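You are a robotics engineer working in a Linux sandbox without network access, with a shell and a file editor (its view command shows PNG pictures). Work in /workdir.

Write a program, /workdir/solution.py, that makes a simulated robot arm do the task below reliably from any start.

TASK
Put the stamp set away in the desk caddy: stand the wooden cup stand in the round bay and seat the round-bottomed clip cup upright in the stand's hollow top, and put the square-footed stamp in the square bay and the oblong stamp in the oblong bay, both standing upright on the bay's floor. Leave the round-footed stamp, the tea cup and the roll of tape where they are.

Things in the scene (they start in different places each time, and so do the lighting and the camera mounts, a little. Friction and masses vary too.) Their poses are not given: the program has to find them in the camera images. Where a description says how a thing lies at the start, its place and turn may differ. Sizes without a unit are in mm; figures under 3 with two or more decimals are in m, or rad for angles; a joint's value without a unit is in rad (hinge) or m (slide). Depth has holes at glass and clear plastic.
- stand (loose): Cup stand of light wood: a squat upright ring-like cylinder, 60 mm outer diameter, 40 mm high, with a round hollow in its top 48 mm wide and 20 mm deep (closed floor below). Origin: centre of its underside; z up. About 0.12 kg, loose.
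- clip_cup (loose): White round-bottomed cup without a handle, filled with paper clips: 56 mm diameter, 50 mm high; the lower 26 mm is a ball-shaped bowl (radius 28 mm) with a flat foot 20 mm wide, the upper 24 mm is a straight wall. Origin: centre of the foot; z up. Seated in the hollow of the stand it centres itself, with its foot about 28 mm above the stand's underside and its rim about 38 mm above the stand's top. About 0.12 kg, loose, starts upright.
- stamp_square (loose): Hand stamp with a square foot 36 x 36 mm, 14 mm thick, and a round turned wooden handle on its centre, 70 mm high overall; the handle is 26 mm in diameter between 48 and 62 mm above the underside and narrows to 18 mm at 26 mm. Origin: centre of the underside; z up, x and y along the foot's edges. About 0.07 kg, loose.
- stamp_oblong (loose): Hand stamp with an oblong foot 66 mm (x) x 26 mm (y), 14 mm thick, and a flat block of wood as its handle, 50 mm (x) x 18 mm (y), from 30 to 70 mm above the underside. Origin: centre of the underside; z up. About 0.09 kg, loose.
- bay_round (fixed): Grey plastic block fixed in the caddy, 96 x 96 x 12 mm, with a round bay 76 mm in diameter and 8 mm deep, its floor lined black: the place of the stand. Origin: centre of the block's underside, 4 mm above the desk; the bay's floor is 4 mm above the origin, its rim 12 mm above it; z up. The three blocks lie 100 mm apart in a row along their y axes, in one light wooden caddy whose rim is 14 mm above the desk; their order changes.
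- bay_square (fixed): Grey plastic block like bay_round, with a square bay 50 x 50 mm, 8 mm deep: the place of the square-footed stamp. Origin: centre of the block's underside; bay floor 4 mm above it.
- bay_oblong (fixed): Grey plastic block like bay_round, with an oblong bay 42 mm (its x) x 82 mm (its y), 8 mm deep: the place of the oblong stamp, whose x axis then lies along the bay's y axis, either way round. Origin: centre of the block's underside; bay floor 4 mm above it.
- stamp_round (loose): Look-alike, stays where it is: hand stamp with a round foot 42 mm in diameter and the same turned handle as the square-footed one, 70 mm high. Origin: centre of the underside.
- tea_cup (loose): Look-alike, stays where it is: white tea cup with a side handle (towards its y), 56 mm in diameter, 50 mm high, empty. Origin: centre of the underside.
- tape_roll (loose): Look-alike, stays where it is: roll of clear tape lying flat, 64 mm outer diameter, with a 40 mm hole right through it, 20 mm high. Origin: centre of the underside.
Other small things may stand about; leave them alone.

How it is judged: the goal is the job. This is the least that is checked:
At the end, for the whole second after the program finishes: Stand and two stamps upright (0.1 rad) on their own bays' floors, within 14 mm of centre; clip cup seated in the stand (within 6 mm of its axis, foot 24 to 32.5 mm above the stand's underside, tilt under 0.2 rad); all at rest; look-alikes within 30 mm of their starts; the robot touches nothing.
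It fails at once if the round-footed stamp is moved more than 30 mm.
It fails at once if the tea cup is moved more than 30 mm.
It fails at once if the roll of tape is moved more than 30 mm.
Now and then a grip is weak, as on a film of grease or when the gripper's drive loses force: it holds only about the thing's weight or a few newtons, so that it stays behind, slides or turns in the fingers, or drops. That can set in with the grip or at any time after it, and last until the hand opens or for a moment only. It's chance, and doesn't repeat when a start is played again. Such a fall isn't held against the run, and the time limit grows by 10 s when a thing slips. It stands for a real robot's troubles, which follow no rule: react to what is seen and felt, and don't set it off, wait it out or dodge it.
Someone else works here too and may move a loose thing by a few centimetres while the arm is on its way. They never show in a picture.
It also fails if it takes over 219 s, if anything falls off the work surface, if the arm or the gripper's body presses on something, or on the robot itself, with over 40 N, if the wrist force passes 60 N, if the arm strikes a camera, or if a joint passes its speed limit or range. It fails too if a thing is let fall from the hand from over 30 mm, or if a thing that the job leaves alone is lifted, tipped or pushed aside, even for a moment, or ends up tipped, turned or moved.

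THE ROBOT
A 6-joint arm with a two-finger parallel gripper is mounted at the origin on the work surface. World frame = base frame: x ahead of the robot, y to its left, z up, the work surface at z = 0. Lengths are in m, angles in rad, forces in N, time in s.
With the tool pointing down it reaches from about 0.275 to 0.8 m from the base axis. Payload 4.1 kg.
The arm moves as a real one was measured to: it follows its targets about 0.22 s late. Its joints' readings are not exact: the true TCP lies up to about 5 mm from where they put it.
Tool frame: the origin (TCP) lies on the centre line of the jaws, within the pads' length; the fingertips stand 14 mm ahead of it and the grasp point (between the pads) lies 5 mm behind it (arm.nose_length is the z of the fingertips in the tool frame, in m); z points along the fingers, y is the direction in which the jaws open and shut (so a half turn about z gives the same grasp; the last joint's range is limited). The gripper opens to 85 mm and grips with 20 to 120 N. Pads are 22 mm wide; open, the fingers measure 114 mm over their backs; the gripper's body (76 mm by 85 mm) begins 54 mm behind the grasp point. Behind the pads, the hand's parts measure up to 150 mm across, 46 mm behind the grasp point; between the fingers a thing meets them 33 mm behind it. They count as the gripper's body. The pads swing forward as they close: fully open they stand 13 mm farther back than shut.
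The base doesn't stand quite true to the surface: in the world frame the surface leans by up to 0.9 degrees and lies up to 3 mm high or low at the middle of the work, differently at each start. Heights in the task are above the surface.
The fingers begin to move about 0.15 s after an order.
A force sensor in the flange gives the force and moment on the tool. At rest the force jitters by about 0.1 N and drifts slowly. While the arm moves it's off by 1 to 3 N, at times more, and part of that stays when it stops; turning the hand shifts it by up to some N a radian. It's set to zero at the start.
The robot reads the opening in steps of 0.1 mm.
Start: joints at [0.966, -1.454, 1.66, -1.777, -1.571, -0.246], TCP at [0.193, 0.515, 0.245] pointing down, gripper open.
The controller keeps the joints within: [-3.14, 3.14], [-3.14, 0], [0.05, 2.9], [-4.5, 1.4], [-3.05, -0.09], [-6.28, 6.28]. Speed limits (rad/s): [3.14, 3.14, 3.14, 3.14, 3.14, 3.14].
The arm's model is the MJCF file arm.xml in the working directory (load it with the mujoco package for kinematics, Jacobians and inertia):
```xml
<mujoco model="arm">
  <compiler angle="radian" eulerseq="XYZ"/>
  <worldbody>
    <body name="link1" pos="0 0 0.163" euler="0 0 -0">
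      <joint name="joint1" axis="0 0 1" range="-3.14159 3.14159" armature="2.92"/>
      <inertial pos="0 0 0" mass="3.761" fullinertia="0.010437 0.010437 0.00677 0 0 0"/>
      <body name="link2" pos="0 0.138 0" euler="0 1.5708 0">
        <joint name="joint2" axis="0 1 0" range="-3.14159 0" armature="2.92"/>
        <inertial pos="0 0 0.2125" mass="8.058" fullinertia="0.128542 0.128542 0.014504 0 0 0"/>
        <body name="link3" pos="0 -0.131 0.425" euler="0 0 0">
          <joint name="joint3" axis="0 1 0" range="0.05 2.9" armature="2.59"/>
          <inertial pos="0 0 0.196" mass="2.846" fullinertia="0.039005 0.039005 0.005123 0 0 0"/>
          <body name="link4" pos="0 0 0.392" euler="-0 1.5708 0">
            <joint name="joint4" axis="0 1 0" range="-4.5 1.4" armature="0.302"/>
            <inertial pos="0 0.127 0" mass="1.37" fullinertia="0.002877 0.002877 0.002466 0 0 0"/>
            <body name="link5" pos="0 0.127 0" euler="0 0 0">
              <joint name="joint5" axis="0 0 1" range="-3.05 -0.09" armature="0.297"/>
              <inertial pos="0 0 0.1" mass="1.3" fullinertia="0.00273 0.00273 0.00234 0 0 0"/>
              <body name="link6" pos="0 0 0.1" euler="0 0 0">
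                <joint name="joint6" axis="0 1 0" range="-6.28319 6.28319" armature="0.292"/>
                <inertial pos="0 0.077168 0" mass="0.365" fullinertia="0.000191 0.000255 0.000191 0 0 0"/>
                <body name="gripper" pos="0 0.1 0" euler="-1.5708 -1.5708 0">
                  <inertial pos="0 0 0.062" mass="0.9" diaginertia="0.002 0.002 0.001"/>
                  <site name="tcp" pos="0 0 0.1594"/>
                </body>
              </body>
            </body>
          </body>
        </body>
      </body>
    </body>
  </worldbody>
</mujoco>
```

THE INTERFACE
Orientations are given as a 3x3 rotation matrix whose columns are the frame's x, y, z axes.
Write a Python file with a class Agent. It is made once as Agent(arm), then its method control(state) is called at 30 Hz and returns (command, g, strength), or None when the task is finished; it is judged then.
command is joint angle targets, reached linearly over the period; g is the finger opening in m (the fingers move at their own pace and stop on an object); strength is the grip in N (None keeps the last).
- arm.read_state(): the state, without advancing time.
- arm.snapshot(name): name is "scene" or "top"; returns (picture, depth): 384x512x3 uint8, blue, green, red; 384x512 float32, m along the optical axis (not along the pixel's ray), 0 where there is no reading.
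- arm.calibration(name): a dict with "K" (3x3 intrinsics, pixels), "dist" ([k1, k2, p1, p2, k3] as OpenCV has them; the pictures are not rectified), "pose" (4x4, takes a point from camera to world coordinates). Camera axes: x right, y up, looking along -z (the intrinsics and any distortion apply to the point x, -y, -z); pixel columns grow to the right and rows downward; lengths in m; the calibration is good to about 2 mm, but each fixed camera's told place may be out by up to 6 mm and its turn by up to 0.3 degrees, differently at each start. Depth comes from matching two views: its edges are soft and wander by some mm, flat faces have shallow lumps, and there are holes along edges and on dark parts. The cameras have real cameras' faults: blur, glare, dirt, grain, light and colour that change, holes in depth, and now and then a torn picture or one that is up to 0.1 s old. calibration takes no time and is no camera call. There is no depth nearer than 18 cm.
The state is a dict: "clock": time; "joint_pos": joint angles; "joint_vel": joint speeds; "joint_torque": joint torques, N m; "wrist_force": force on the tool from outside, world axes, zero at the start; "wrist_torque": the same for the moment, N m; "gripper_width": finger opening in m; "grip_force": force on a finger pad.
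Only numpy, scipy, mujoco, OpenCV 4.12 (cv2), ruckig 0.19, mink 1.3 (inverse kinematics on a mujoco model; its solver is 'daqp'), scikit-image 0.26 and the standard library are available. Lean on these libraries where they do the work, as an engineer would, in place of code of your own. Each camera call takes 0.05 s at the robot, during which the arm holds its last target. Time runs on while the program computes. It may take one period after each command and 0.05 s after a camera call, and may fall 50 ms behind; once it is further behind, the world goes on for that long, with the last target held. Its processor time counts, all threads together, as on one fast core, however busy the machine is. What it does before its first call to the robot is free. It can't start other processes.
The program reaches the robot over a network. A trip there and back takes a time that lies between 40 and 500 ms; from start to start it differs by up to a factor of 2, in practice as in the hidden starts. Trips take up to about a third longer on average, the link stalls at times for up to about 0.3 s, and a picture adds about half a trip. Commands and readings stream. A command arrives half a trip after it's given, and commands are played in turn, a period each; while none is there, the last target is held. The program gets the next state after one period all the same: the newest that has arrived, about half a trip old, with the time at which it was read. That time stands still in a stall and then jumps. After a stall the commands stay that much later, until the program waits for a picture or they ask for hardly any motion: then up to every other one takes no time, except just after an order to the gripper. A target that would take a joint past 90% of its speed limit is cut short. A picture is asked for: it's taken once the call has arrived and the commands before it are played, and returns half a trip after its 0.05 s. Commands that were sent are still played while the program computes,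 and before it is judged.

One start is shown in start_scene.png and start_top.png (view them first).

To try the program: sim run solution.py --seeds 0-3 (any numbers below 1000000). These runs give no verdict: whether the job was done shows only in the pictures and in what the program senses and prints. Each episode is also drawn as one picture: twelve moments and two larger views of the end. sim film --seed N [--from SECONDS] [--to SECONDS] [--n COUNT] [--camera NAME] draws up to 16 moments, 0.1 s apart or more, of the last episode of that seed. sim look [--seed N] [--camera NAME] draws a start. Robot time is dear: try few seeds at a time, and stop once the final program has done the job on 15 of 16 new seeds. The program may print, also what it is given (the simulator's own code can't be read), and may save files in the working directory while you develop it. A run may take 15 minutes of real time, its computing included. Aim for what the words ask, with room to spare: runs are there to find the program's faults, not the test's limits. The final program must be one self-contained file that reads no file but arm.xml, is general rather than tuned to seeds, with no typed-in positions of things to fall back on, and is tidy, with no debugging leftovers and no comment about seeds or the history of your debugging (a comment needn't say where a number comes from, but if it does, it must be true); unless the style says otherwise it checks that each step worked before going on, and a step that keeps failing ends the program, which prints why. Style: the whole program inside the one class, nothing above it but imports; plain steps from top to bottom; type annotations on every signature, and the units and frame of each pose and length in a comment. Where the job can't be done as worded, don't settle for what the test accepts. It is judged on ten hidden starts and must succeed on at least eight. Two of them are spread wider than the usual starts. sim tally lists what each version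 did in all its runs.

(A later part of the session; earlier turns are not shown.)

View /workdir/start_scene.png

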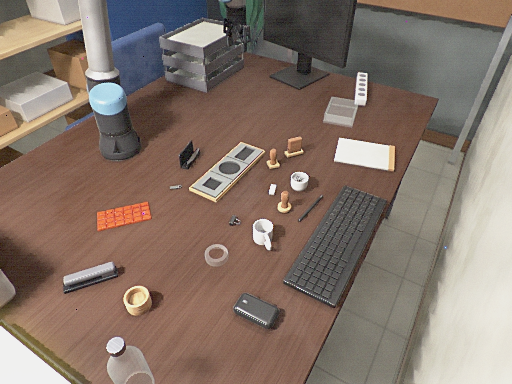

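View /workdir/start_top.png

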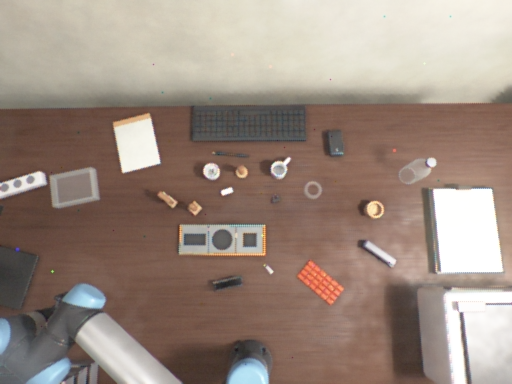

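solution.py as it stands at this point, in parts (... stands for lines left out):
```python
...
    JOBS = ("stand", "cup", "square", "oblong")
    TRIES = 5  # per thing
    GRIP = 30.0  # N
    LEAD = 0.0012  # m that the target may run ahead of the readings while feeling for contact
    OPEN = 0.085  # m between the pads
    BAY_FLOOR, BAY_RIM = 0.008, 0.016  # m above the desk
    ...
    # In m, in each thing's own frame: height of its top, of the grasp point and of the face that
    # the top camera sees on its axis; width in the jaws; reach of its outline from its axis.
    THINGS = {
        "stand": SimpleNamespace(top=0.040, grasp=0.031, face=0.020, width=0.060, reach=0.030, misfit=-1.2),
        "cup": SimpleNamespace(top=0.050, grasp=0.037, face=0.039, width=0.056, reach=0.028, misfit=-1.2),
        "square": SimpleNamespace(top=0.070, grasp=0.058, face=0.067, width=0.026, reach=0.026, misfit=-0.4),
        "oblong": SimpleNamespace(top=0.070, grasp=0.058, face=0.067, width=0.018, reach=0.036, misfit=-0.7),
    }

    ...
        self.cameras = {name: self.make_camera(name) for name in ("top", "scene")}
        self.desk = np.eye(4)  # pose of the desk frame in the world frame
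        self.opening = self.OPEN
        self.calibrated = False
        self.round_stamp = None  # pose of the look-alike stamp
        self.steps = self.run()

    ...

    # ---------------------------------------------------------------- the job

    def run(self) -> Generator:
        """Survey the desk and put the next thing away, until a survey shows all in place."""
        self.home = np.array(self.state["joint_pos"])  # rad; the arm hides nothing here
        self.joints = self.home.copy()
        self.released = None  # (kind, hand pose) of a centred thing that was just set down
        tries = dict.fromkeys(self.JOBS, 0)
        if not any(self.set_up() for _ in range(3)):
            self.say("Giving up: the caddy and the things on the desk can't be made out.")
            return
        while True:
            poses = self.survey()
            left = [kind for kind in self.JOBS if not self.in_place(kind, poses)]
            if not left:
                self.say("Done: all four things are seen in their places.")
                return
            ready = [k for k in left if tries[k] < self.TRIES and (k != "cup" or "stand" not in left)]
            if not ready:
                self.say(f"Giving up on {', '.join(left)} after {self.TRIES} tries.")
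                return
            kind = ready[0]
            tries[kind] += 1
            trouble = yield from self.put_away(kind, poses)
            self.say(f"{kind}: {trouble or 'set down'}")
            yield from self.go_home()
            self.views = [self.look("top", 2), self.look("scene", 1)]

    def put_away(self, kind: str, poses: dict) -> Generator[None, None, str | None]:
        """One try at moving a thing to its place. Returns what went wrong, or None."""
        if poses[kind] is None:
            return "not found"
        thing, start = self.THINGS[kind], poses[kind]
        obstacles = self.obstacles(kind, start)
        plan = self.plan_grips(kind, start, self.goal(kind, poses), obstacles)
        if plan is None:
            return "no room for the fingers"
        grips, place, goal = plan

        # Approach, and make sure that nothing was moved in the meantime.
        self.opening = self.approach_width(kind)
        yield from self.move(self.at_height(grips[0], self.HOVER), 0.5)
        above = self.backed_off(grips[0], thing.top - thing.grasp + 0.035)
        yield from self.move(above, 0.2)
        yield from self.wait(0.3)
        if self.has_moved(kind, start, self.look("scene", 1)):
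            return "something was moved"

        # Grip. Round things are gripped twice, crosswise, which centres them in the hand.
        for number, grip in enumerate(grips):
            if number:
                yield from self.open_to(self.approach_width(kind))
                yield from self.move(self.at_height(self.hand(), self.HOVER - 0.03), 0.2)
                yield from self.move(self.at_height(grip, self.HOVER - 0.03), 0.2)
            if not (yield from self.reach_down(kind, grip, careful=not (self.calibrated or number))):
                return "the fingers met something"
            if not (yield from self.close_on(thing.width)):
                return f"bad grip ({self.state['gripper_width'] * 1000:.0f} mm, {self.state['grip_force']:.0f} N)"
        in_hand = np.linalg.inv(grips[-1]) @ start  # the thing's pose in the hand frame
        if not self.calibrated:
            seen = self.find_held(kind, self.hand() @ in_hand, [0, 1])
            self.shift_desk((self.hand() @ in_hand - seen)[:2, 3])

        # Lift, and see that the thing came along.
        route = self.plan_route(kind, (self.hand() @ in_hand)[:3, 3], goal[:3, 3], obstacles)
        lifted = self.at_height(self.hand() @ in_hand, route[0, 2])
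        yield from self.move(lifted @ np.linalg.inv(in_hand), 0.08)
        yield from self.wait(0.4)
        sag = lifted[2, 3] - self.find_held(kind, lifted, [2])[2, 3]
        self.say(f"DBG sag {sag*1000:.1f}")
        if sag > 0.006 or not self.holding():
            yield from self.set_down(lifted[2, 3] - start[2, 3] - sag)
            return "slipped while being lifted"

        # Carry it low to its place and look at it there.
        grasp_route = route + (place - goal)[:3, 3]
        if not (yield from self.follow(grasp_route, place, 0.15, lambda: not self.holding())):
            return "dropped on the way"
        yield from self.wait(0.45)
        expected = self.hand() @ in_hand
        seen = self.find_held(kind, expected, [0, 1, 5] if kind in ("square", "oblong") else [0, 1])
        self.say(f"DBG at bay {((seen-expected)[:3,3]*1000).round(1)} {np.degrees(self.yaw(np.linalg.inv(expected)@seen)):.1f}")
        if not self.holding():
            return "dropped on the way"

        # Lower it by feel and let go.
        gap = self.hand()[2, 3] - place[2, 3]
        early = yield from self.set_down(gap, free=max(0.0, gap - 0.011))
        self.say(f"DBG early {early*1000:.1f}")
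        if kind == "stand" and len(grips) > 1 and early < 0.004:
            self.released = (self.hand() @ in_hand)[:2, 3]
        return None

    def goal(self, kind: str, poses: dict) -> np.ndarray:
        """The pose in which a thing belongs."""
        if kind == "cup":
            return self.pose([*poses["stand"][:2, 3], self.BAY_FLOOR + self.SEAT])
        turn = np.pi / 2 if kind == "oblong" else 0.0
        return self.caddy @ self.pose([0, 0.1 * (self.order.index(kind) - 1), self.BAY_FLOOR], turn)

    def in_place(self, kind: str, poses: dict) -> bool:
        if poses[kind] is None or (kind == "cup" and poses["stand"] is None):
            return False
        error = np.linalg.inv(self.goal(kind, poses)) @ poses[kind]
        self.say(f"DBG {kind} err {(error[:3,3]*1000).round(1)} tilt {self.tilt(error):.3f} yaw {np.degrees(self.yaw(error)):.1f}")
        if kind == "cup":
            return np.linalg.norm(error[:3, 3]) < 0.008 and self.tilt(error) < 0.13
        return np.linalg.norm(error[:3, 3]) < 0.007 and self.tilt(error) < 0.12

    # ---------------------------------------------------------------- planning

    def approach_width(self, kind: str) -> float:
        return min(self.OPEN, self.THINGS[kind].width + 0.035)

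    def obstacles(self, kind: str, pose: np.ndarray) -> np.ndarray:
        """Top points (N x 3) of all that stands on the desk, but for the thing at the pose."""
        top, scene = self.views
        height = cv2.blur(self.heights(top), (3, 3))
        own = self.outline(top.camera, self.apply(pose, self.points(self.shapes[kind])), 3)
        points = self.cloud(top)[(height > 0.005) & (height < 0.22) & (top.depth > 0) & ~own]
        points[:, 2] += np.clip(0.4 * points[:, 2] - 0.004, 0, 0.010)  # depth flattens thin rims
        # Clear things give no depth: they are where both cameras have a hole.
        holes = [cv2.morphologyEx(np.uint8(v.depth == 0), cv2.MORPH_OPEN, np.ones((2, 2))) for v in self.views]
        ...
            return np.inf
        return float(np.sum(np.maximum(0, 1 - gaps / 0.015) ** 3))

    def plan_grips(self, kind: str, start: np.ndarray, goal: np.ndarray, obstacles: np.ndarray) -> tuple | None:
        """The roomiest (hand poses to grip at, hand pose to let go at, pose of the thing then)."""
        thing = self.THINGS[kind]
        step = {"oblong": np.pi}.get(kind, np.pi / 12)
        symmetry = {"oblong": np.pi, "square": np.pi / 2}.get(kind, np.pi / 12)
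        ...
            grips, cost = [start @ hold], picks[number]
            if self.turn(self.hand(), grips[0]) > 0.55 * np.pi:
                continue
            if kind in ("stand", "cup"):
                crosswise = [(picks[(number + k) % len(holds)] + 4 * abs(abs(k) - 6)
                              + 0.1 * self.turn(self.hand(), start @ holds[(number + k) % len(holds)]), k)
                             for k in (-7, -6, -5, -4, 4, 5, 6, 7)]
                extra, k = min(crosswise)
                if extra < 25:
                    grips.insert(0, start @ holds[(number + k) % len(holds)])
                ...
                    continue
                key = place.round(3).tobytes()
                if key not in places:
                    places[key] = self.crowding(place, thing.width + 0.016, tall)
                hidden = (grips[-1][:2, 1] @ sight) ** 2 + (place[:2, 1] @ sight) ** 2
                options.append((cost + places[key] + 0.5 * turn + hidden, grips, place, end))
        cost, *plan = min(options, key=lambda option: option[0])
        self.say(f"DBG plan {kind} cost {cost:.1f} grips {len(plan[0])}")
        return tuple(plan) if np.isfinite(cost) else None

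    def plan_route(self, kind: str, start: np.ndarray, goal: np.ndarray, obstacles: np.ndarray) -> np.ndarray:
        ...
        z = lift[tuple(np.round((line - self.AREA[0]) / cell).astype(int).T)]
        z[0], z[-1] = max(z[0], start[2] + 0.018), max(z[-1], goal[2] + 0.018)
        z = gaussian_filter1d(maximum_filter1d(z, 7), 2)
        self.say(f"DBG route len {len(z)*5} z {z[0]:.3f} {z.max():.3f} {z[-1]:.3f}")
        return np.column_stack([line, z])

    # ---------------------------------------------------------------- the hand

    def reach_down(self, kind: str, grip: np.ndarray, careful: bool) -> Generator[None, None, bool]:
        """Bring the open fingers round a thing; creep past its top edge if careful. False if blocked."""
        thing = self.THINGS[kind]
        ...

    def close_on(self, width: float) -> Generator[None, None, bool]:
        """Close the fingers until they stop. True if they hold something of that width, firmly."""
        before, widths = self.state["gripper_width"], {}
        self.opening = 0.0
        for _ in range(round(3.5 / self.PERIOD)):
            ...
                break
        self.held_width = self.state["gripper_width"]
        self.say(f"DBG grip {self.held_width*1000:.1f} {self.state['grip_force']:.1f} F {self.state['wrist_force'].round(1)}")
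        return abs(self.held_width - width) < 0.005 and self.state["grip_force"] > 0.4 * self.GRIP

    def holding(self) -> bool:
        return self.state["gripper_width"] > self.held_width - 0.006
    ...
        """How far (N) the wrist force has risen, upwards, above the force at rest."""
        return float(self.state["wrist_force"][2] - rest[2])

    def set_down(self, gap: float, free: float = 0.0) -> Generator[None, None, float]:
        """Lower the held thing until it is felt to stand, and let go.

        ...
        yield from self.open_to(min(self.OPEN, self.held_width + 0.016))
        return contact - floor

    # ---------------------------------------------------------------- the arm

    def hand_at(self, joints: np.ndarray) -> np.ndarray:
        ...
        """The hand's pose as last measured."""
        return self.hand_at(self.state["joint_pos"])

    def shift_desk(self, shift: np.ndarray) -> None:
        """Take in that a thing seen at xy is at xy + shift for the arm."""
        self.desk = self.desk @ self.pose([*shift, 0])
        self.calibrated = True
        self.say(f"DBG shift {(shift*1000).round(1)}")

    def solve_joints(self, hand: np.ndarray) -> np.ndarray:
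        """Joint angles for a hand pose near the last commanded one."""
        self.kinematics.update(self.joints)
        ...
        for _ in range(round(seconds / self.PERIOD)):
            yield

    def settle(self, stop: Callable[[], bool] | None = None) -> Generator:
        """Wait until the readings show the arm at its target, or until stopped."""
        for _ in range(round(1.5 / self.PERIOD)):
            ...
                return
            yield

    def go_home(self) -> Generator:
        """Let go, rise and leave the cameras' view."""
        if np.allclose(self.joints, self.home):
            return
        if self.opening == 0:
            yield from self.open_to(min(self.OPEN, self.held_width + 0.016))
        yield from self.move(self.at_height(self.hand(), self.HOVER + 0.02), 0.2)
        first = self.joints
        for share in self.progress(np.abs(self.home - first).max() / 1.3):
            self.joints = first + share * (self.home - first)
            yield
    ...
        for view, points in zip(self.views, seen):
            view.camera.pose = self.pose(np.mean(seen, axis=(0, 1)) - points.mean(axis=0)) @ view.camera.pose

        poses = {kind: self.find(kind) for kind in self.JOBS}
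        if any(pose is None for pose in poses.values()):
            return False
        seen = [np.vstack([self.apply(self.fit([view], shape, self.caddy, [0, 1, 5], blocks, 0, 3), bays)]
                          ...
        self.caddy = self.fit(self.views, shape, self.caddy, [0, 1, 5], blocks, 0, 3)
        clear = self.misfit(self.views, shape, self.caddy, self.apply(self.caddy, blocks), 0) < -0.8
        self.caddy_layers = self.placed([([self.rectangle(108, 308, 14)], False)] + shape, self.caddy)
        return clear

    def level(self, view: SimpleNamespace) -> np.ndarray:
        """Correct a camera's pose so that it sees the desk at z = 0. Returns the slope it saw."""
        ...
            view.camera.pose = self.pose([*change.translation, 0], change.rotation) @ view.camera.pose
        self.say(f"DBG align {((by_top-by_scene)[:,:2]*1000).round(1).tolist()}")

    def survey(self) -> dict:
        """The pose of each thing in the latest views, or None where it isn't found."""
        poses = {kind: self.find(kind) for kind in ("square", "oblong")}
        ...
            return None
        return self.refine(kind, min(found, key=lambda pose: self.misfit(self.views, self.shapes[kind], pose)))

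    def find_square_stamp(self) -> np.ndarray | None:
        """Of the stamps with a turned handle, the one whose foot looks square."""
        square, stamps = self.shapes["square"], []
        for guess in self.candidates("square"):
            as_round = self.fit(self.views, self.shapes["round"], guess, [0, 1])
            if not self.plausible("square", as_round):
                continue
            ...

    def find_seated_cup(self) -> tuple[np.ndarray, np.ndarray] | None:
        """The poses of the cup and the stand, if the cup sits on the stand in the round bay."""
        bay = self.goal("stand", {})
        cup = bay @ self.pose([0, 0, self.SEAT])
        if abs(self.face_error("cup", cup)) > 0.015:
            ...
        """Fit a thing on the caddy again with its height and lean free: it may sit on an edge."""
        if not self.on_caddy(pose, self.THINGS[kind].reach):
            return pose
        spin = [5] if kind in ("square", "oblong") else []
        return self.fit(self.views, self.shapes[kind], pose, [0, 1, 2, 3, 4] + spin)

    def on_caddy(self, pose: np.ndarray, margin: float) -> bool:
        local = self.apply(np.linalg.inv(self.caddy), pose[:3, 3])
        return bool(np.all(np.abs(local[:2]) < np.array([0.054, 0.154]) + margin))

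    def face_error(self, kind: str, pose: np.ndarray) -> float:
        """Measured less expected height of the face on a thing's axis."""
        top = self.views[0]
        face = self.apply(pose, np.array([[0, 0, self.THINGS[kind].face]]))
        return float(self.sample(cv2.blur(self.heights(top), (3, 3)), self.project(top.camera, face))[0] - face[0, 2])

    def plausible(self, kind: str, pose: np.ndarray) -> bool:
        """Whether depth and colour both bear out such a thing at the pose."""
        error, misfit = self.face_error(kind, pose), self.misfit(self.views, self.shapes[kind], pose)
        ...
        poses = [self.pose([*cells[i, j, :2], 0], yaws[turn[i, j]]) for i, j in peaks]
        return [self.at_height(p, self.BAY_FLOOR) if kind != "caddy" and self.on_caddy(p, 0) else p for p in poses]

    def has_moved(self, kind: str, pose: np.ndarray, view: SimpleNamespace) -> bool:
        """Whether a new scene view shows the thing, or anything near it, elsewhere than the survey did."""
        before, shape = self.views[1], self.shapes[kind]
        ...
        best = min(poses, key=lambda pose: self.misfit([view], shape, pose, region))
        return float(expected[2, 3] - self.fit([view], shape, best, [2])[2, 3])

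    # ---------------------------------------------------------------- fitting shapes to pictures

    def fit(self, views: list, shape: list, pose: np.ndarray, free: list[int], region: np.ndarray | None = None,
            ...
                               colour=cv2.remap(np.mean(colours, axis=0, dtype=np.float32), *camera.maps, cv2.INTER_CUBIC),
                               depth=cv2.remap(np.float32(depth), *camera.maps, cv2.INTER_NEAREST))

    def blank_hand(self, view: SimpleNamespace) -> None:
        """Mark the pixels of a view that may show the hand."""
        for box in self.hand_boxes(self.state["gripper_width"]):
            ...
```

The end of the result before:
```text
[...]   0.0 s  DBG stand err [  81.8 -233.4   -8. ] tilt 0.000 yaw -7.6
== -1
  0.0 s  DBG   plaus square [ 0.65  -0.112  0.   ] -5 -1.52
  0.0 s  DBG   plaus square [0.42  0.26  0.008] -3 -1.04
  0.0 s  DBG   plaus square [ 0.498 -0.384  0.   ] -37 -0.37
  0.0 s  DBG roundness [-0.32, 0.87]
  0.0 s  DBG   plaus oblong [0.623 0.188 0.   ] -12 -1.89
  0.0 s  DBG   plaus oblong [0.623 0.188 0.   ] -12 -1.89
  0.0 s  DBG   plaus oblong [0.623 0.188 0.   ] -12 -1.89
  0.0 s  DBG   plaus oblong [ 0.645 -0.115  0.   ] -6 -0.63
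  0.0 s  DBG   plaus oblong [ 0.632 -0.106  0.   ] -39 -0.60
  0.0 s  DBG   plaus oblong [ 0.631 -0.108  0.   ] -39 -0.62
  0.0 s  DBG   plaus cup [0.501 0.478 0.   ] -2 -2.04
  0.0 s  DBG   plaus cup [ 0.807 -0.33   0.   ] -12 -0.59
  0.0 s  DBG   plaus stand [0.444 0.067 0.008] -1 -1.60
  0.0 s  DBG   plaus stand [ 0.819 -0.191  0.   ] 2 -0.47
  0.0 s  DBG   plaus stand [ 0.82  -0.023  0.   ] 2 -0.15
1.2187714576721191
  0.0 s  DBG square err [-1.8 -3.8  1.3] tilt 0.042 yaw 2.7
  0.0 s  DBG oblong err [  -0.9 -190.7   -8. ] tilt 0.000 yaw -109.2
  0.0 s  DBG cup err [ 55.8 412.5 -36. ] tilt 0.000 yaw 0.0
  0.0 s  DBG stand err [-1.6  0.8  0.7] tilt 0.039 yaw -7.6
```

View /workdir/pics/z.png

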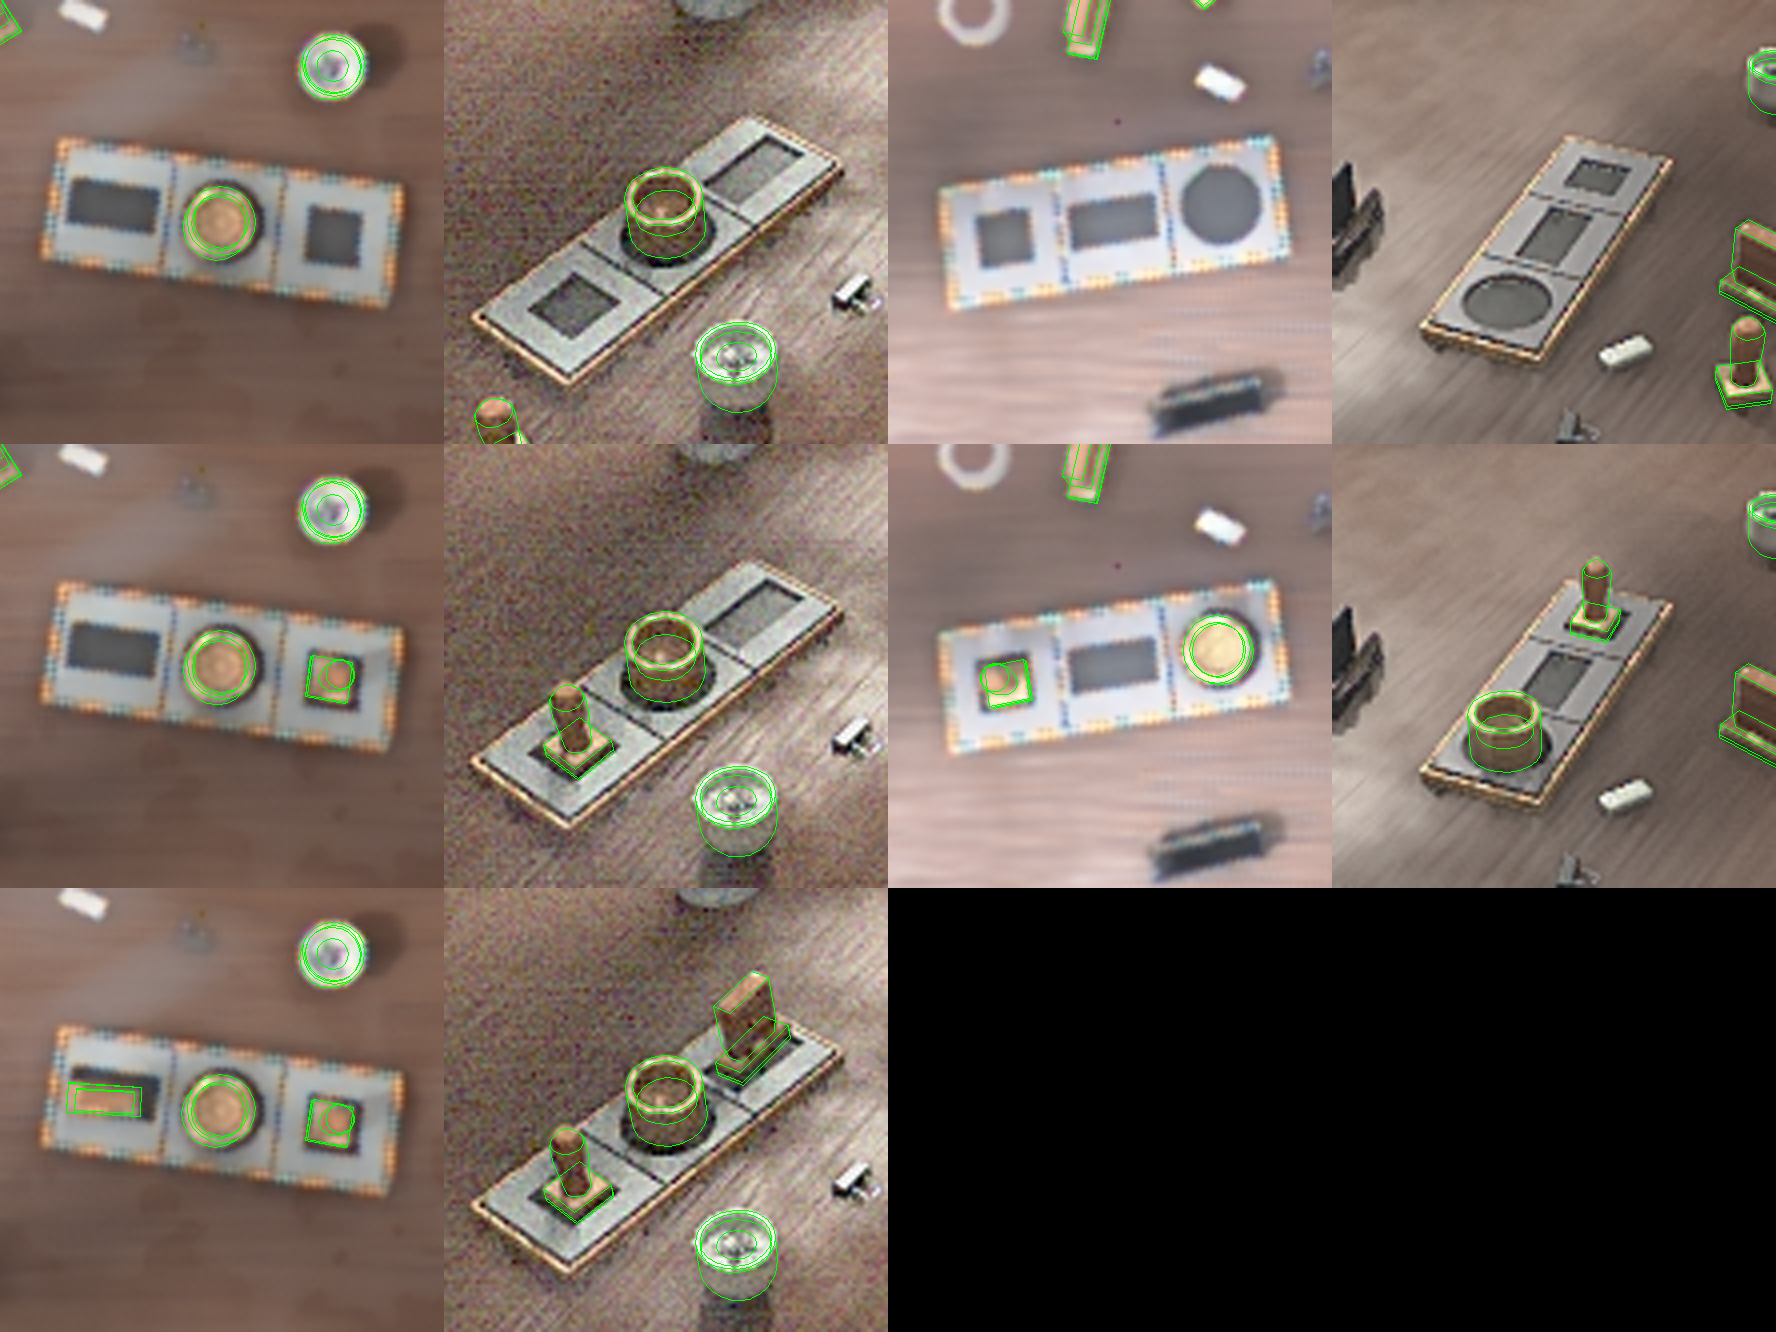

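```bash
cd /workdir; cat > ed.py <<'E'
s=open('solution.py').read()
def rep(a,b):
    global s
    assert s.count(a)==1,(s.count(a),a)
    s=s.replace(a,b)
def between(a,b,new):
    global s
    i=s.index(a);j=s.index(b,i);s=s[:i]+new+s[j:]
def save(): open('solution.py','w').write(s)
E
python - <<'E'
from ed import *
between("    def run(self)","    def goal(self",'''    def run(self) -> Generator:
        """Survey the desk and put the next thing away, until a survey shows all in place."""
        self.home = np.array(self.state["joint_pos"])  # rad; the arm hides nothing here
        self.joints = self.home.copy()
        if not any(self.set_up() for _ in range(3)):
            self.say("Giving up: the caddy and the things on the desk can't be made out.")
            return
        for _ in range(self.TRIES):
            trouble = yield from self.calibrate()
            self.say(f"calibration: {trouble or 'done'}")
            if not trouble:
                break
        else:
            self.say("Giving up: the cameras could not be matched to the arm.")
            return
        tries = dict.fromkeys(self.JOBS, 0)
        while left := [kind for kind in self.JOBS if not self.in_place(kind)]:
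            ready = [k for k in left if tries[k] < self.TRIES and (k != "cup" or "stand" not in left)]
            if not ready:
                self.say(f"Giving up on {', '.join(left)} after {self.TRIES} tries.")
                return
            kind = ready[0]
            tries[kind] += 1
            trouble = yield from self.put_away(kind)
            self.say(f"{kind}: {trouble or 'set down'}")
            let_go = self.hand()
            yield from self.survey()
            if kind == "stand" and not trouble and self.in_place(kind):
                self.match_desk(kind, let_go, 0.006)
        self.say("Done: all four things are seen in their places.")

    def calibrate(self) -> Generator[None, None, str | None]:
        """Centre a round thing between the fingers where it stands, and see where that is for the cameras.

        Returns what went wrong, or None.
        """
        for kind in ("stand", "square", "cup"):
            if self.poses[kind] is not None:
                plan = self.plan_grips(kind, self.poses[kind], self.obstacles(kind), crosswise=True)
                if plan and len(plan.grips) == 2:
                    break
        else:
            yield from self.survey()
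            return "no round thing has room for the fingers"
        trouble = yield from self.take_hold(kind, plan.grips)
        let_go = self.hand()
        yield from self.survey()
        return trouble or (None if self.match_desk(kind, let_go, 0.016) else f"the {kind} is not where it was left")

    def put_away(self, kind: str) -> Generator[None, None, str | None]:
        """One try at moving a thing to its place. Returns what went wrong, or None."""
        start = self.poses[kind]
        if start is None:
            return "not found"
        if kind == "cup":  # the crosswise grips right a leaning cup
            start = self.pose(self.apply(start, np.array([0, 0, self.BALL])) - [0, 0, self.BALL])
        obstacles = self.obstacles(kind)
        plan = self.plan_grips(kind, start, obstacles, crosswise=kind == "cup")
        if plan is None:
            return "no room for the fingers"
        if trouble := (yield from self.take_hold(kind, plan.grips)):
            return trouble
        in_hand = np.linalg.inv(plan.grips[-1]) @ start  # the thing's pose in the hand frame

        # Lift it, and see that it came along.
        route = self.plan_route(kind, start[:3, 3], plan.goal[:3, 3], obstacles)
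        lift = route[0, 2] - start[2, 3]
        yield from self.move(self.pose([0, 0, lift]) @ self.hand(), 0.08)
        sag = yield from self.sag(kind, in_hand)
        if not self.holding():
            return "stayed behind"
        if sag > 0.008:
            yield from self.set_down(lift, lift - sag - 0.006)
            return "slid in the fingers"

        # Carry it, low, to its place.
        route += (plan.place - plan.goal)[:3, 3]
        yield from self.follow(route, plan.place, 0.15, lambda: not self.holding())
        sag = yield from self.sag(kind, in_hand)
        if not self.holding():
            return "dropped on the way"

        # Lower it by feel from above the bay's rim, or the stand's, and let go.
        gap = self.hand()[2, 3] - plan.place[2, 3]
        rim = 0.007 if kind == "cup" else self.BAY_RIM - self.BAY_FLOOR + 0.002
        early = yield from self.set_down(gap, gap - rim - (sag + 0.003 if sag > 0.004 else 0))
        self.say(f"DBG early {early*1000:.1f}")
        return f"stood {early * 1000:.0f} mm early" if early > 0.004 else None

    def take_hold(self, kind: str, grips: list[np.ndarray]) -> Generator[None, None, str | None]:
        """Grip a thing at each of the hand poses in turn. Returns what went wrong, or None."""
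        thing = self.THINGS[kind]
        clear = thing.top - thing.grasp + 0.035  # m from a grip back to where the fingertips are well clear
        self.opening = self.approach_width(kind)
        above = self.backed_off(grips[0], clear)
        yield from self.move(self.at_height(above, max(self.HOVER, above[2, 3])), 0.6)
        yield from self.move(above, 0.2)
        yield from self.wait(0.3)
        if self.has_moved(kind):
            return "something was moved"
        for number, grip in enumerate(grips):
            if number:
                yield from self.open_to(self.approach_width(kind))
                over = self.at_height(grip, grip[2, 3] + max(clear, 0.065))
                yield from self.move(self.at_height(self.hand(), over[2, 3]), 0.2)
                yield from self.move(over, 0.2)
            rest = self.state["wrist_force"].copy()
            if not (yield from self.move(grip, 0.1, lambda: self.pushed(rest) > 12)):
                yield from self.move(self.backed_off(self.felt_hand(), 0.02), 0.2)
                return "the fingers met something"
            yield from self.wait(0.2)
            yield from self.close()
            if abs(self.held_width - thing.width) > 0.005:
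                return f"the fingers closed to {self.held_width * 1000:.0f} mm"
            if self.state["grip_force"] < 0.4 * self.GRIP:
                return f"the grip holds only {self.state['grip_force']:.0f} N"
        return None

''')
rep("    def goal(self, kind: str, poses: dict)","    def goal(self, kind: str)")
rep('''            return self.pose([*poses["stand"][:2, 3], self.BAY_FLOOR + self.SEAT])''','''            stand = self.goal("stand") if self.poses["stand"] is None else self.poses["stand"]
            return self.pose([*stand[:2, 3], self.BAY_FLOOR + self.SEAT])''')
between("    def in_place","        self.say(f\"DBG {kind} err",'''    def in_place(self, kind: str) -> bool:
        if self.poses[kind] is None:
            return False
        error = np.linalg.inv(self.goal(kind)) @ self.poses[kind]
''')
rep('''        self.say(f"DBG {kind} err {(error[:3,3]*1000).round(1)} tilt {self.tilt(error):.3f} yaw {np.degrees(self.yaw(error)):.1f}")''','''        if np.linalg.norm(error[:3,3])<.03: self.say(f"DBG {kind} err {(error[:3,3]*1000).round(1)} tilt {self.tilt(error):.3f} yaw {np.degrees(self.yaw(error)):.1f}")''')
rep('''    def obstacles(self, kind: str, pose: np.ndarray) -> np.ndarray:
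        """Top points (N x 3) of all that stands on the desk, but for the thing at the pose."""''','''    def obstacles(self, kind: str) -> np.ndarray:
        """Top points (N x 3) of all that stands on the desk, but for one thing."""''')
rep("own = self.outline(top.camera, self.apply(pose, self","own = self.outline(top.camera, self.apply(self.poses[kind], self")
rep('''goal: np.ndarray, obstacles: np.ndarray) -> tuple | None:
        """The roomiest (hand poses to grip at, hand pose to let go at, pose of the thing then)."""
        thing = self.THINGS[kind]''','''obstacles: np.ndarray, crosswise: bool) -> SimpleNamespace | None:
        """The roomiest way to move a thing: hand poses to grip at, the one to let go at, the thing's pose then.

        With crosswise, another grip comes first if there is room: the two centre a round thing in the hand.
        """
        thing, goal = self.THINGS[kind], self.goal(kind)''')
rep('''            if kind in ("stand", "cup"):
                crosswise = [''','''            if crosswise:
                firsts = [''')
rep("min(crosswise)","min(firsts)")
rep('''        cost, *plan = min(options, key=lambda option: option[0])
        self.say(f"DBG plan {kind} cost {cost:.1f} grips {len(plan[0])}")
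        return tuple(plan) if np.isfinite(cost) else None''','''        cost, grips, place, end = min(options, key=lambda option: option[0])
        self.say(f"DBG plan {kind} at {start[:3,3].round(3)} cost {cost:.1f} grips {len(grips)}")
        return SimpleNamespace(grips=grips, place=place, goal=end) if np.isfinite(cost) else None''')
rep('''        self.say(f"DBG route len {len(z)*5} z {z[0]:.3f} {z.max():.3f} {z[-1]:.3f}")\n''','')
between("    def reach_down","        before, widths",'''    def close(self) -> Generator:
        """Close the fingers until they stop."""
''')
rep('''        return abs(self.held_width - width) < 0.005 and self.state["grip_force"] > 0.4 * self.GRIP\n''','')
between("    def set_down","    # ---------------------------------------------------------------- the arm",'''    def set_down(self, gap: float, free: float) -> Generator[None, None, float]:
        """Lower the held thing until it is felt to stand, and let go.

        gap is the expected way down, of which the first part, free, is known to be clear. The arm is
        stiff and its readings are late, so the target is kept just ahead of the measured height.
        Returns how much earlier than expected (m) the thing stood.
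        """
        hand, rest = self.hand(), self.state["wrist_force"].copy()
        floor, z = hand[2, 3] - gap, hand[2, 3] - max(free, 0)
        yield from self.move(self.at_height(hand, z), 0.05)
        for _ in range(round(25 / self.PERIOD)):
            felt = self.felt_hand()[2, 3]
            if self.pushed(rest) > 4 or felt < floor - 0.003 or not self.holding():
                break
            ahead = max(felt - self.LEAD, min(floor + 0.0005, felt - self.LEAD / 2))
            z = np.clip(ahead, z - 0.005 * self.PERIOD, z)
            self.joints = self.solve_joints(self.at_height(hand, z))
            yield
        self.say(f"DBG touch {(self.state['wrist_force']-rest).round(1)}")
        yield from self.move(self.at_height(hand, felt), 0.05)
        yield from self.wait(0.2)
        yield from self.let_go()
        return felt - floor

    def let_go(self) -> Generator:
        yield from self.open_to(min(self.OPEN, self.held_width + 0.018))

''')
between("    def shift_desk","    def solve_joints",'''    def match_desk(self, kind: str, hand: np.ndarray, limit: float) -> bool:
        """Shift the desk frame so that a thing is seen under the hand pose that left it centred.

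        Returns False, and does nothing, if the shift would pass the limit (m).
        """
        if self.poses[kind] is None:
            return False
        shift = (hand - self.poses[kind])[:2, 3]
        self.say(f"DBG shift {(shift*1000).round(1)}")
        if np.linalg.norm(shift) > limit:
            return False
        self.desk = self.desk @ self.pose([*shift, 0])
        return True

''')
between("    def settle","    def go_home","")
rep('''        if self.opening == 0:
            yield from self.open_to(min(self.OPEN, self.held_width + 0.016))
        yield from self.move(self.at_height(self.hand(), self.HOVER + 0.02), 0.2)''','''        if self.opening == 0:
            yield from self.let_go()
        yield from self.move(self.at_height(self.hand(), self.HOVER + 0.02), 0.25)''')
rep("np.abs(self.home - first).max() / 1.3","np.abs(self.home - first).max() / 1.6")
rep("thing.width + 0.016, tall","thing.width + 0.018, tall")
rep("LEAD = 0.0012","LEAD = 0.0014")
rep("        self.calibrated = False\n","")
rep('''        poses = {kind: self.find(kind) for kind in self.JOBS}
        if any(pose is None for pose in poses.values()):''','''        poses = self.find_all()
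        if any(pose is None for pose in poses.values()):''')
rep('''        return clear
''','''        self.poses = {kind: self.fit(self.views, self.shapes[kind], pose, self.THINGS[kind].free) for kind, pose in poses.items()}
        return clear
''')
rep("reach=0.030, misfit=-1.2)","reach=0.030, misfit=-1.2, free=[0, 1])");rep("reach=0.028, misfit=-1.2)","reach=0.028, misfit=-1.2, free=[0, 1])")
rep("misfit=-0.4)","misfit=-0.4, free=[0, 1, 5])");rep("misfit=-0.7)","misfit=-0.7, free=[0, 1, 5])")
between("    def survey","    def find_square_stamp",'''    def survey(self) -> Generator:
        """Get out of the way, and find the things in new views."""
        yield from self.go_home()
        self.views = [self.look("top", 2), self.look("scene", 1)]
        self.poses = self.find_all()

    def find_all(self) -> dict:
        """The pose of each thing in the latest views, or None where it isn't found."""
        oblong = self.find("oblong")
        cup, stand = self.find_seated_cup() or (self.find("cup"), self.find("stand"))
        return {"stand": stand, "cup": cup, "square": self.find_square_stamp(oblong), "oblong": oblong}

    def find(self, kind: str) -> np.ndarray | None:
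        """The pose of a thing that stands on the desk or in the caddy."""
        for guess in self.candidates(kind):
            if abs(self.face_error(kind, guess)) > 0.035:
                continue
            turns = (-0.3, 0.0, 0.3) if kind == "oblong" else (0.0,)
            fits = [self.fit(self.views, self.shapes[kind], guess @ self.pose([0, 0, 0], turn), self.THINGS[kind].free, rounds=3)
                    for turn in turns]
            pose = min(fits, key=lambda pose: self.misfit(self.views, self.shapes[kind], pose))
            if self.plausible(kind, pose):
                return self.refine(kind, pose)
        return None

''')
rep("def find_square_stamp(self)","def find_square_stamp(self, oblong: np.ndarray | None)")
rep('''            as_round = self.fit(''','''            taken = oblong is not None and np.linalg.norm((guess - oblong)[:2, 3]) < 0.035
            if taken or abs(self.face_error("square", guess)) > 0.025:
                continue
            as_round = self.fit(''')
rep('bay = self.goal("stand", {})','bay = self.goal("stand")')
between("        spin = [5]","    def on_caddy",'''        leaning = self.fit(self.views, self.shapes[kind], pose, self.THINGS[kind].free + [2, 3, 4])
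        gain = self.misfit(self.views, self.shapes[kind], pose) - self.misfit(self.views, self.shapes[kind], leaning)
        self.say(f"DBG refine {kind} tilt {self.tilt(leaning):.3f} dz {(leaning-pose)[2,3]*1000:.1f} gain {gain:.2f}")
        return leaning if self.tilt(leaning) > 0.1 or abs((leaning - pose)[2, 3]) > 0.004 else pose

''')
between('''        """Measured less expected''',"    def plausible",'''        """Measured less expected height of a thing's upper face, where it is worst."""
        top, spread = self.views[0], 0.015 if kind == "oblong" else 0.0
        face = self.apply(pose, np.array([[x, 0, self.THINGS[kind].face] for x in (-spread, spread)]))
        errors = self.sample(cv2.blur(self.heights(top), (3, 3)), self.project(top.camera, face)) - face[:, 2]
        return float(max(errors, key=abs))

''')
between("    def has_moved","    # ---------------------------------------------------------------- fitting",'''    def has_moved(self, kind: str) -> bool:
        """Whether a new scene view shows this thing, or any other, elsewhere than the survey did."""
        shape, pose = self.shapes[kind], self.poses[kind]
        view = self.look_past_hand(kind, pose)
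        before = SimpleNamespace(**{**vars(self.views[1]), "blank": view.blank})
        then, now = (self.fit([v], shape, pose, [0, 1]) for v in (before, view))
        points = self.cloud(view)
        on_desk = np.all((points[..., :2] > self.AREA[0] + 0.1) & (points[..., :2] < self.AREA[1] - 0.05), axis=-1)
        arm = cv2.dilate(np.uint8(((points[..., 2] > 0.085) & (view.depth > 0)) | view.blank), np.ones((9, 9))) > 0
        nearer = (view.depth > 0) & (before.depth - view.depth > 0.02) & on_desk & ~arm
        count = np.count_nonzero(cv2.erode(np.uint8(nearer), np.ones((2, 2))))
        self.say(f"DBG moved {((now-then)[:2,3]*1000).round(1)} new {count} misfit {self.misfit([before], shape, then):.2f} {self.misfit([view], shape, now):.2f}")
        return np.linalg.norm((now - then)[:2, 3]) > 0.005 or count > 15

    def sag(self, kind: str, in_hand: np.ndarray) -> Generator[None, None, float]:
        """How far below its pose in the hand (hand frame) a new scene view shows the held thing."""
        yield from self.wait(0.4)
        shape, expected = self.shapes[kind], self.hand() @ in_hand
        view = self.look_past_hand(kind, expected)
        poses = [self.pose([0, 0, -drop]) @ expected for drop in np.arange(-0.004, min(expected[2, 3], 0.03) + 0.003, 0.004)]
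        region = np.vstack([self.apply(pose, self.points(shape)) for pose in (poses[0], poses[-1])])
        best = min(poses, key=lambda pose: self.misfit([view], shape, pose, region))
        sag = float(expected[2, 3] - self.fit([view], shape, best, [2])[2, 3])
        self.say(f"DBG sag {sag*1000:.1f} {[round(self.misfit([view], shape, pose, region),2) for pose in poses]} w {self.state['gripper_width']*1000:.1f} gf {self.state['grip_force']:.0f}")
        return sag

''')
between("    def blank_hand","    def cloud",'''    def look_past_hand(self, kind: str, pose: np.ndarray) -> SimpleNamespace:
        """A scene view of a thing at the hand, with the pixels that may show the hand marked blank."""
        view, hand = self.look("scene", 1), self.hand()
        thing = self.outline(view.camera, self.apply(pose, self.points(self.shapes[kind])), 0)
        towards = (view.camera.pose - hand)[:2, 3]
        for box in self.hand_boxes(self.state["gripper_width"]):
            corners = self.apply(hand, np.array(list(itertools.product(*box.T))))
            in_front = (corners.mean(axis=0) - hand[:3, 3])[:2] @ towards > 0.008 * np.linalg.norm(towards)
            view.blank |= self.outline(view.camera, corners, 0) & (in_front | ~thing)
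        return view

''')
save()
E
cat > wrap.txt <<'E'


import pickle, time as _t, os as _os
_Base = Agent
class _Arm:
    def __init__(s, arm, put): s.a=arm; s.put=put; s.nose_length=arm.nose_length
    def calibration(s,n):
        c=s.a.calibration(n); s.put(('cal',n,c)); return c
    def read_state(s):
        r=s.a.read_state(); s.put(('read',r)); return r
    def snapshot(s,n):
        r=s.a.snapshot(n); s.put(('shot',n,r[0],(r[1]*5000).astype('u2'))); return r
class Agent(_Base):
    def put(self,x):
        if self.f is None or self.f.tell()>5e7:
            self.f=open(f'/workdir/logs/{self.tag}_{self.n}.pkl','wb'); self.n+=1
        pickle.dump(x,self.f); self.f.flush()
    def __init__(self, arm):
        self.tag=str(int(_t.time()*1000)%10**8); self.f=None; self.n=0
        print('log',self.tag)
        super().__init__(_Arm(arm,self.put))
    def control(self, state):
        self.put(('state',state))
        r=super().control(state)
        self.put(('tick',state,r))
        return r
E
python - <<'E'
s=open('/workdir/lg.py').read()
i=s.index('def rd');j=s.index('def show')
s=s[:i]+'''import glob
def events(tag):
    out=[]
    for fn in sorted(glob.glob(f'logs/{tag}_*.pkl')):
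        f=open(fn,'rb')
        try:
            while 1: out.append(pickle.load(f))
        except Exception: pass
    return out
def ticks(tag): return [e[1:] for e in events(tag) if e[0]=='tick']
'''+s[j:]
open('/workdir/lg.py','w').write(s)
E
cat > go.sh <<'E'
cat solution.py wrap.txt > dev.py; cp solution.py logs/sol_$1.py; sim run dev.py --seeds $1 | sed 's/^    //' > out_$1.txt; cat out_$1.txt
E
rm logs/*; sh go.sh 0-1
```

```text
seed 0: ran (143.91 s, 9.7 s of it while the program computed)
  peaks (forces smoothed over 0.04 s; joint_speed as a share of its limit): {'wrist_N': 23.83, 'joint_speed': 0.82}
  printed:
log 20088692
  3.2 s  DBG roundness [-0.92, 0.39]
  3.2 s  DBG align [[-0.0, -0.0], [0.2, -0.0], [0.6, -1.4], [1.3, -0.7], [-0.5, 1.0], [0.1, -0.3]]
  3.2 s  DBG plan stand at [0.529 0.354 0.   ] cost 0.5 grips 2
  8.2 s  DBG moved [ 1.3 -2.4] new 2 misfit -0.65 -0.63
 10.5 s  DBG grip 59.4 31.8 F [ 2.2 -1.8  5.2]
 16.2 s  DBG grip 58.9 32.5 F [-7.8 -2.7  4.3]
 21.7 s  DBG roundness [-0.88, 0.41]
 21.7 s  DBG shift [-1.2 -1.4]
 21.7 s  calibration: done
 21.7 s  DBG plan stand at [0.53  0.356 0.   ] cost 0.3 grips 1
 25.6 s  DBG moved [-0.1  0.5] new 1 misfit -0.80 -0.95
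 28.0 s  DBG grip 58.9 32.4 F [-7.6 -2.7  3.7]
 30.0 s  DBG sag 1.7 [-0.39, -0.56, -0.57, -0.51, -0.41, -0.3, -0.29, -0.21, -0.18] w 58.9 gf 32
 35.2 s  DBG sag -1.2 [-0.83, -1.18, -0.82, -0.62, -0.48, -0.47, -0.32, -0.13, -0.1, -0.04] w 58.9 gf 32
 40.6 s  DBG touch [-0.4  0.5  5. ]
 41.9 s  DBG early 2.7
 41.9 s  stand: set down
 47.0 s  DBG refine stand tilt 0.065 dz 1.8 gain 0.02
 47.0 s  DBG roundness [-0.9, 0.36]
 47.0 s  DBG stand err [ 2.3 -1.5  0. ] tilt 0.000 yaw -171.5
 47.0 s  DBG shift [ 2.1 -1.8]
 47.0 s  DBG stand err [ 2.3 -1.5  0. ] tilt 0.000 yaw -171.5
 47.0 s  DBG plan cup at [ 0.556 -0.173  0.   ] cost 0.1 grips 2
 51.4 s  DBG moved [2.  1.4] new 2 misfit -1.36 -0.53
 53.8 s  DBG grip 55.0 32.1 F [ 2.4 -0.6  4.2]
 59.5 s  DBG grip 55.0 32.0 F [-7.9 -2.9  3.5]
 61.5 s  DBG sag -0.0 [-0.47, -0.52, -0.56, -0.46, -0.33, -0.24, -0.16, -0.14, -0.16] w 55.0 gf 32
 64.4 s  DBG sag -0.7 [-0.3, -0.34, -0.3, -0.21, -0.19, -0.2, -0.2, -0.2, -0.18, -0.15] w 55.0 gf 32
 69.7 s  DBG touch [-1.2  0.2  4.1]
 70.9 s  DBG early 0.7
 70.9 s  cup: set down
 76.1 s  DBG roundness [-0.88, 0.39]
 76.1 s  DBG stand err [ 1.7 -0.8 -0. ] tilt 0.000 yaw -171.5
 76.1 s  DBG cup err [-0.5  0.9  0. ] tilt 0.039 yaw 171.5
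 76.1 s  DBG plan square at [ 0.457 -0.31   0.   ] cost 0.2 grips 1
 80.5 s  DBG moved [-0.   0.1] new 0 misfit -1.46 -1.42
 82.9 s  DBG grip 24.7 29.3 F [-8.1 -2.9  2.4]
 84.8 s  DBG sag 0.9 [-0.65, -0.83, -0.78, -0.64, -0.51, -0.41, -0.3, -0.22, -0.17] w 24.7 gf 29
 87.5 s  DBG sag 0.4 [-0.62, -0.75, -0.73, -0.64, -0.53, -0.46, -0.4, -0.35, -0.33, -0.36] w 24.7 gf 29
 94.6 s  DBG touch [-0.   1.5  4.1]
 95.8 s  DBG early 0.4
 95.8 s  square: set down
101.3 s  DBG roundness [-0.37, 0.36]
101.3 s  DBG refine square tilt 0.068 dz -0.7 gain 0.22
101.3 s  DBG stand err [ 1.7 -0.7 -0. ] tilt 0.000 yaw -171.5
101.3 s  DBG cup err [-0.4  0.8  0. ] tilt 0.033 yaw 171.5
101.3 s  DBG square err [1.2 0.6 0. ] tilt 0.000 yaw -89.7
101.3 s  DBG plan oblong at [0.62 0.14 0.  ] cost 1.7 grips 1
105.4 s  DBG moved [ 2.3 -5.5] new 4 misfit -1.28 -1.09
105.4 s  oblong: something was moved
109.3 s  DBG roundness [-0.41, 0.37]
109.3 s  DBG refine square tilt 0.064 dz -0.8 gain 0.19
109.3 s  DBG stand err [ 2.1 -0.9 -0. ] tilt 0.000 yaw -171.5
109.3 s  DBG cup err [-0.6  0.7  0. ] tilt 0.037 yaw 171.5
109.3 s  DBG square err [1.  0.5 0. ] tilt 0.000 yaw -89.6
109.3 s  DBG plan oblong at [0.62 0.14 0.  ] cost 1.7 grips 1
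113.2 s  DBG moved [ 2.4 -5.5] new 0 misfit -1.26 -1.19
113.2 s  oblong: something was moved
117.3 s  DBG roundness [-0.44, 0.37]
117.3 s  DBG refine square tilt 0.066 dz -0.7 gain 0.18
117.3 s  DBG stand err [ 2.1 -0.9 -0. ] tilt 0.000 yaw -171.5
117.3 s  DBG cup err [-0.3  0.6  0. ] tilt 0.027 yaw 171.5
117.3 s  DBG square err [1.1 0.4 0. ] tilt 0.000 yaw -90.1
117.3 s  DBG plan oblong at [0.62 0.14 0.  ] cost 1.7 grips 1
121.4 s  DBG moved [ 2.4 -5.7] new 0 misfit -1.19 -1.15
121.4 s  oblong: something was moved
125.4 s  DBG roundness [-0.38, 0.41]
125.4 s  DBG refine square tilt 0.071 dz -0.7 gain 0.22
125.4 s  DBG stand err [ 2.  -0.9 -0. ] tilt 0.000 yaw -171.5
125.4 s  DBG cup err [-0.4  0.7  0. ] tilt 0.031 yaw 171.5
125.4 s  DBG square err [ 1.1  0.4 -0. ] tilt 0.000 yaw -89.5
125.4 s  DBG plan oblong at [0.62 0.14 0.  ] cost 1.7 grips 1
129.5 s  DBG moved [ 1.8 -4.8] new 0 misfit -1.37 -1.13
129.5 s  oblong: something was moved
133.5 s  DBG roundness [-0.43, 0.38]
133.5 s  DBG refine square tilt 0.065 dz -0.5 gain 0.20
133.5 s  DBG stand err [ 1.8 -0.9 -0. ] tilt 0.000 yaw -171.5
133.5 s  DBG cup err [-0.5  0.8  0. ] tilt 0.037 yaw 171.5
133.5 s  DBG square err [1.1 0.4 0. ] tilt 0.000 yaw -89.3
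133.5 s  DBG plan oblong at [0.62 0.14 0.  ] cost 1.7 grips 1
137.5 s  DBG moved [ 3.  -7.2] new 0 misfit -1.28 -1.08
137.5 s  oblong: something was moved
141.6 s  DBG roundness [-0.48, 0.38]
141.6 s  DBG refine square tilt 0.069 dz -0.7 gain 0.20
141.6 s  DBG stand err [ 1.8 -0.9 -0. ] tilt 0.000 yaw -171.5
141.6 s  DBG cup err [-0.4  0.7  0. ] tilt 0.032 yaw 171.5
141.6 s  DBG square err [1.1 0.3 0. ] tilt 0.000 yaw -89.6
141.6 s  Giving up on oblong after 5 tries.
seed 1: ran (134.51 s, 6.44 s of it while the program computed)
  peaks (forces smoothed over 0.04 s; joint_speed as a share of its limit): {'wrist_N': 15.26, 'joint_speed': 0.65}
  printed:
log 20088691
  3.3 s  DBG roundness [-0.68, 0.89]
  3.3 s  DBG align [[-0.0, -0.0], [0.5, 0.0], [1.3, 0.2], [-1.0, 0.8], [-0.2, 1.3], [-0.5, -0.2]]
  3.3 s  DBG plan stand at [ 0.559 -0.156  0.   ] cost 0.5 grips 2
  8.8 s  DBG moved [ 1.2 -1.6] new 1 misfit -1.75 -1.18
 11.1 s  DBG grip 59.8 30.9 F [-1.3  0.7  7. ]
 16.9 s  DBG grip 58.3 32.4 F [0.4 6.5 5. ]
 23.2 s  DBG roundness [-0.73, 0.89]
 23.2 s  DBG shift [ 3.6 -3.3]
 23.2 s  calibration: done
 23.2 s  DBG plan stand at [ 0.555 -0.153  0.   ] cost 0.8 grips 1
 27.6 s  DBG moved [-0.1  0.3] new 0 misfit -1.84 -1.73
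 29.8 s  DBG grip 59.4 31.4 F [1.6 4.8 5.5]
 31.7 s  DBG sag 0.6 [-0.43, -0.75, -0.65, -0.58, -0.41, -0.31, -0.31, -0.3, -0.23] w 57.7 gf 39
 35.1 s  DBG sag 1.0 [-0.53, -0.76, -0.67, -0.53, -0.5, -0.38, -0.23, -0.15, -0.11, -0.09] w 57.7 gf 39
 41.8 s  DBG touch [-1.1  0.7  4.4]
 43.1 s  DBG early 0.3
 43.1 s  stand: set down
 47.9 s  DBG refine stand tilt 0.026 dz 0.7 gain 0.01
 47.9 s  DBG roundness [-0.71, 0.89]
 47.9 s  DBG stand err [-0.6 -1.5 -0. ] tilt 0.000 yaw -7.6
 47.9 s  DBG shift [0.4 1.6]
 47.9 s  DBG stand err [-0.6 -1.5 -0. ] tilt 0.000 yaw -7.6
 47.9 s  DBG plan cup at [0.501 0.478 0.   ] cost 0.1 grips 2
 51.6 s  DBG moved [-1.   0.8] new 2 misfit -1.08 -0.98
 54.0 s  DBG grip 54.7 32.3 F [-3.2 -0.9  2.8]
 59.8 s  DBG grip 54.7 33.2 F [2.4 3.8 2.7]
 63.1 s  DBG sag 1.2 [-0.59, -0.82, -0.7, -0.22, -0.14, -0.08, -0.04, -0.03, -0.02, -0.01] w 54.7 gf 33
 68.4 s  DBG sag 2.7 [-0.39, -0.52, -0.53, -0.45, -0.35, -0.3, -0.23, -0.19, -0.18, -0.19] w 54.7 gf 33
 72.5 s  DBG touch [-0.5 -1.2  4.2]
 73.8 s  DBG early 2.7
 73.8 s  cup: set down
 78.6 s  DBG roundness [-0.72, 0.85]
 78.6 s  DBG stand err [ 0.5 -0.4 -0. ] tilt 0.000 yaw -7.6
 78.6 s  DBG cup err [-0.   0.7  0. ] tilt 0.025 yaw 7.6
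 78.6 s  DBG plan square at [0.66  0.078 0.   ] cost 0.5 grips 1
 82.7 s  DBG moved [ 0.1 -0.4] new 0 misfit -1.65 -1.46
 85.0 s  DBG grip 24.6 29.3 F [2.  5.4 2.2]
 87.0 s  DBG sag 1.7 [-0.75, -1.07, -1.06, -0.83, -0.61, -0.41, -0.23, -0.16, -0.14] w 24.6 gf 29
 90.9 s  DBG sag 1.5 [-0.67, -0.98, -0.92, -0.81, -0.67, -0.57, -0.49, -0.42, -0.38, -0.36] w 24.6 gf 29
 97.9 s  DBG touch [-1.4 -0.3  4.5]
 99.1 s  DBG early 0.2
 99.1 s  square: set down
103.5 s  DBG roundness [-0.52, 0.86]
103.5 s  DBG refine square tilt 0.034 dz 0.9 gain 0.04
103.5 s  DBG stand err [ 0.4 -0.4 -0. ] tilt 0.000 yaw -7.6
103.5 s  DBG cup err [0.1 0.9 0. ] tilt 0.033 yaw 7.6
103.5 s  DBG square err [ 0.7 -2.3 -0. ] tilt 0.000 yaw 2.2
103.5 s  DBG plan oblong at [0.623 0.188 0.   ] cost 1.4 grips 1
107.7 s  DBG moved [ 0.7 -0. ] new 8 misfit -1.25 -1.61
110.0 s  DBG grip 17.6 32.9 F [-6.6  0.4  1.7]
112.0 s  DBG sag 0.4 [-0.74, -1.04, -0.81, -0.58, -0.47, -0.47, -0.39, -0.3, -0.25] w 17.6 gf 33
115.0 s  DBG sag 7.4 [-0.6, -0.65, -0.67, -0.65, -0.6, -0.58, -0.53, -0.5, -0.47, -0.37] w 17.6 gf 33
125.9 s  DBG touch [-1.4 -0.4  4.2]
127.2 s  DBG early 0.9
127.2 s  oblong: set down
131.8 s  DBG refine oblong tilt 0.093 dz 0.4 gain 0.02
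131.8 s  DBG roundness [-0.52, 0.83]
131.8 s  DBG refine square tilt 0.033 dz 1.0 gain 0.05
131.8 s  DBG stand err [ 0.4 -0.7 -0. ] tilt 0.000 yaw -7.6
131.8 s  DBG cup err [-0.1  0.4  0. ] tilt 0.017 yaw 7.6
131.8 s  DBG square err [ 0.6 -2.3 -0. ] tilt 0.000 yaw 2.2
131.8 s  DBG oblong err [-2.7 -0.2 -0. ] tilt 0.000 yaw 0.9
131.8 s  Done: all four things are seen in their places.
seed 0 drawn, picture: /workdir/pics/film_16_0.png
seed 1 drawn, picture: /workdir/pics/film_16_1.png
2 run
```

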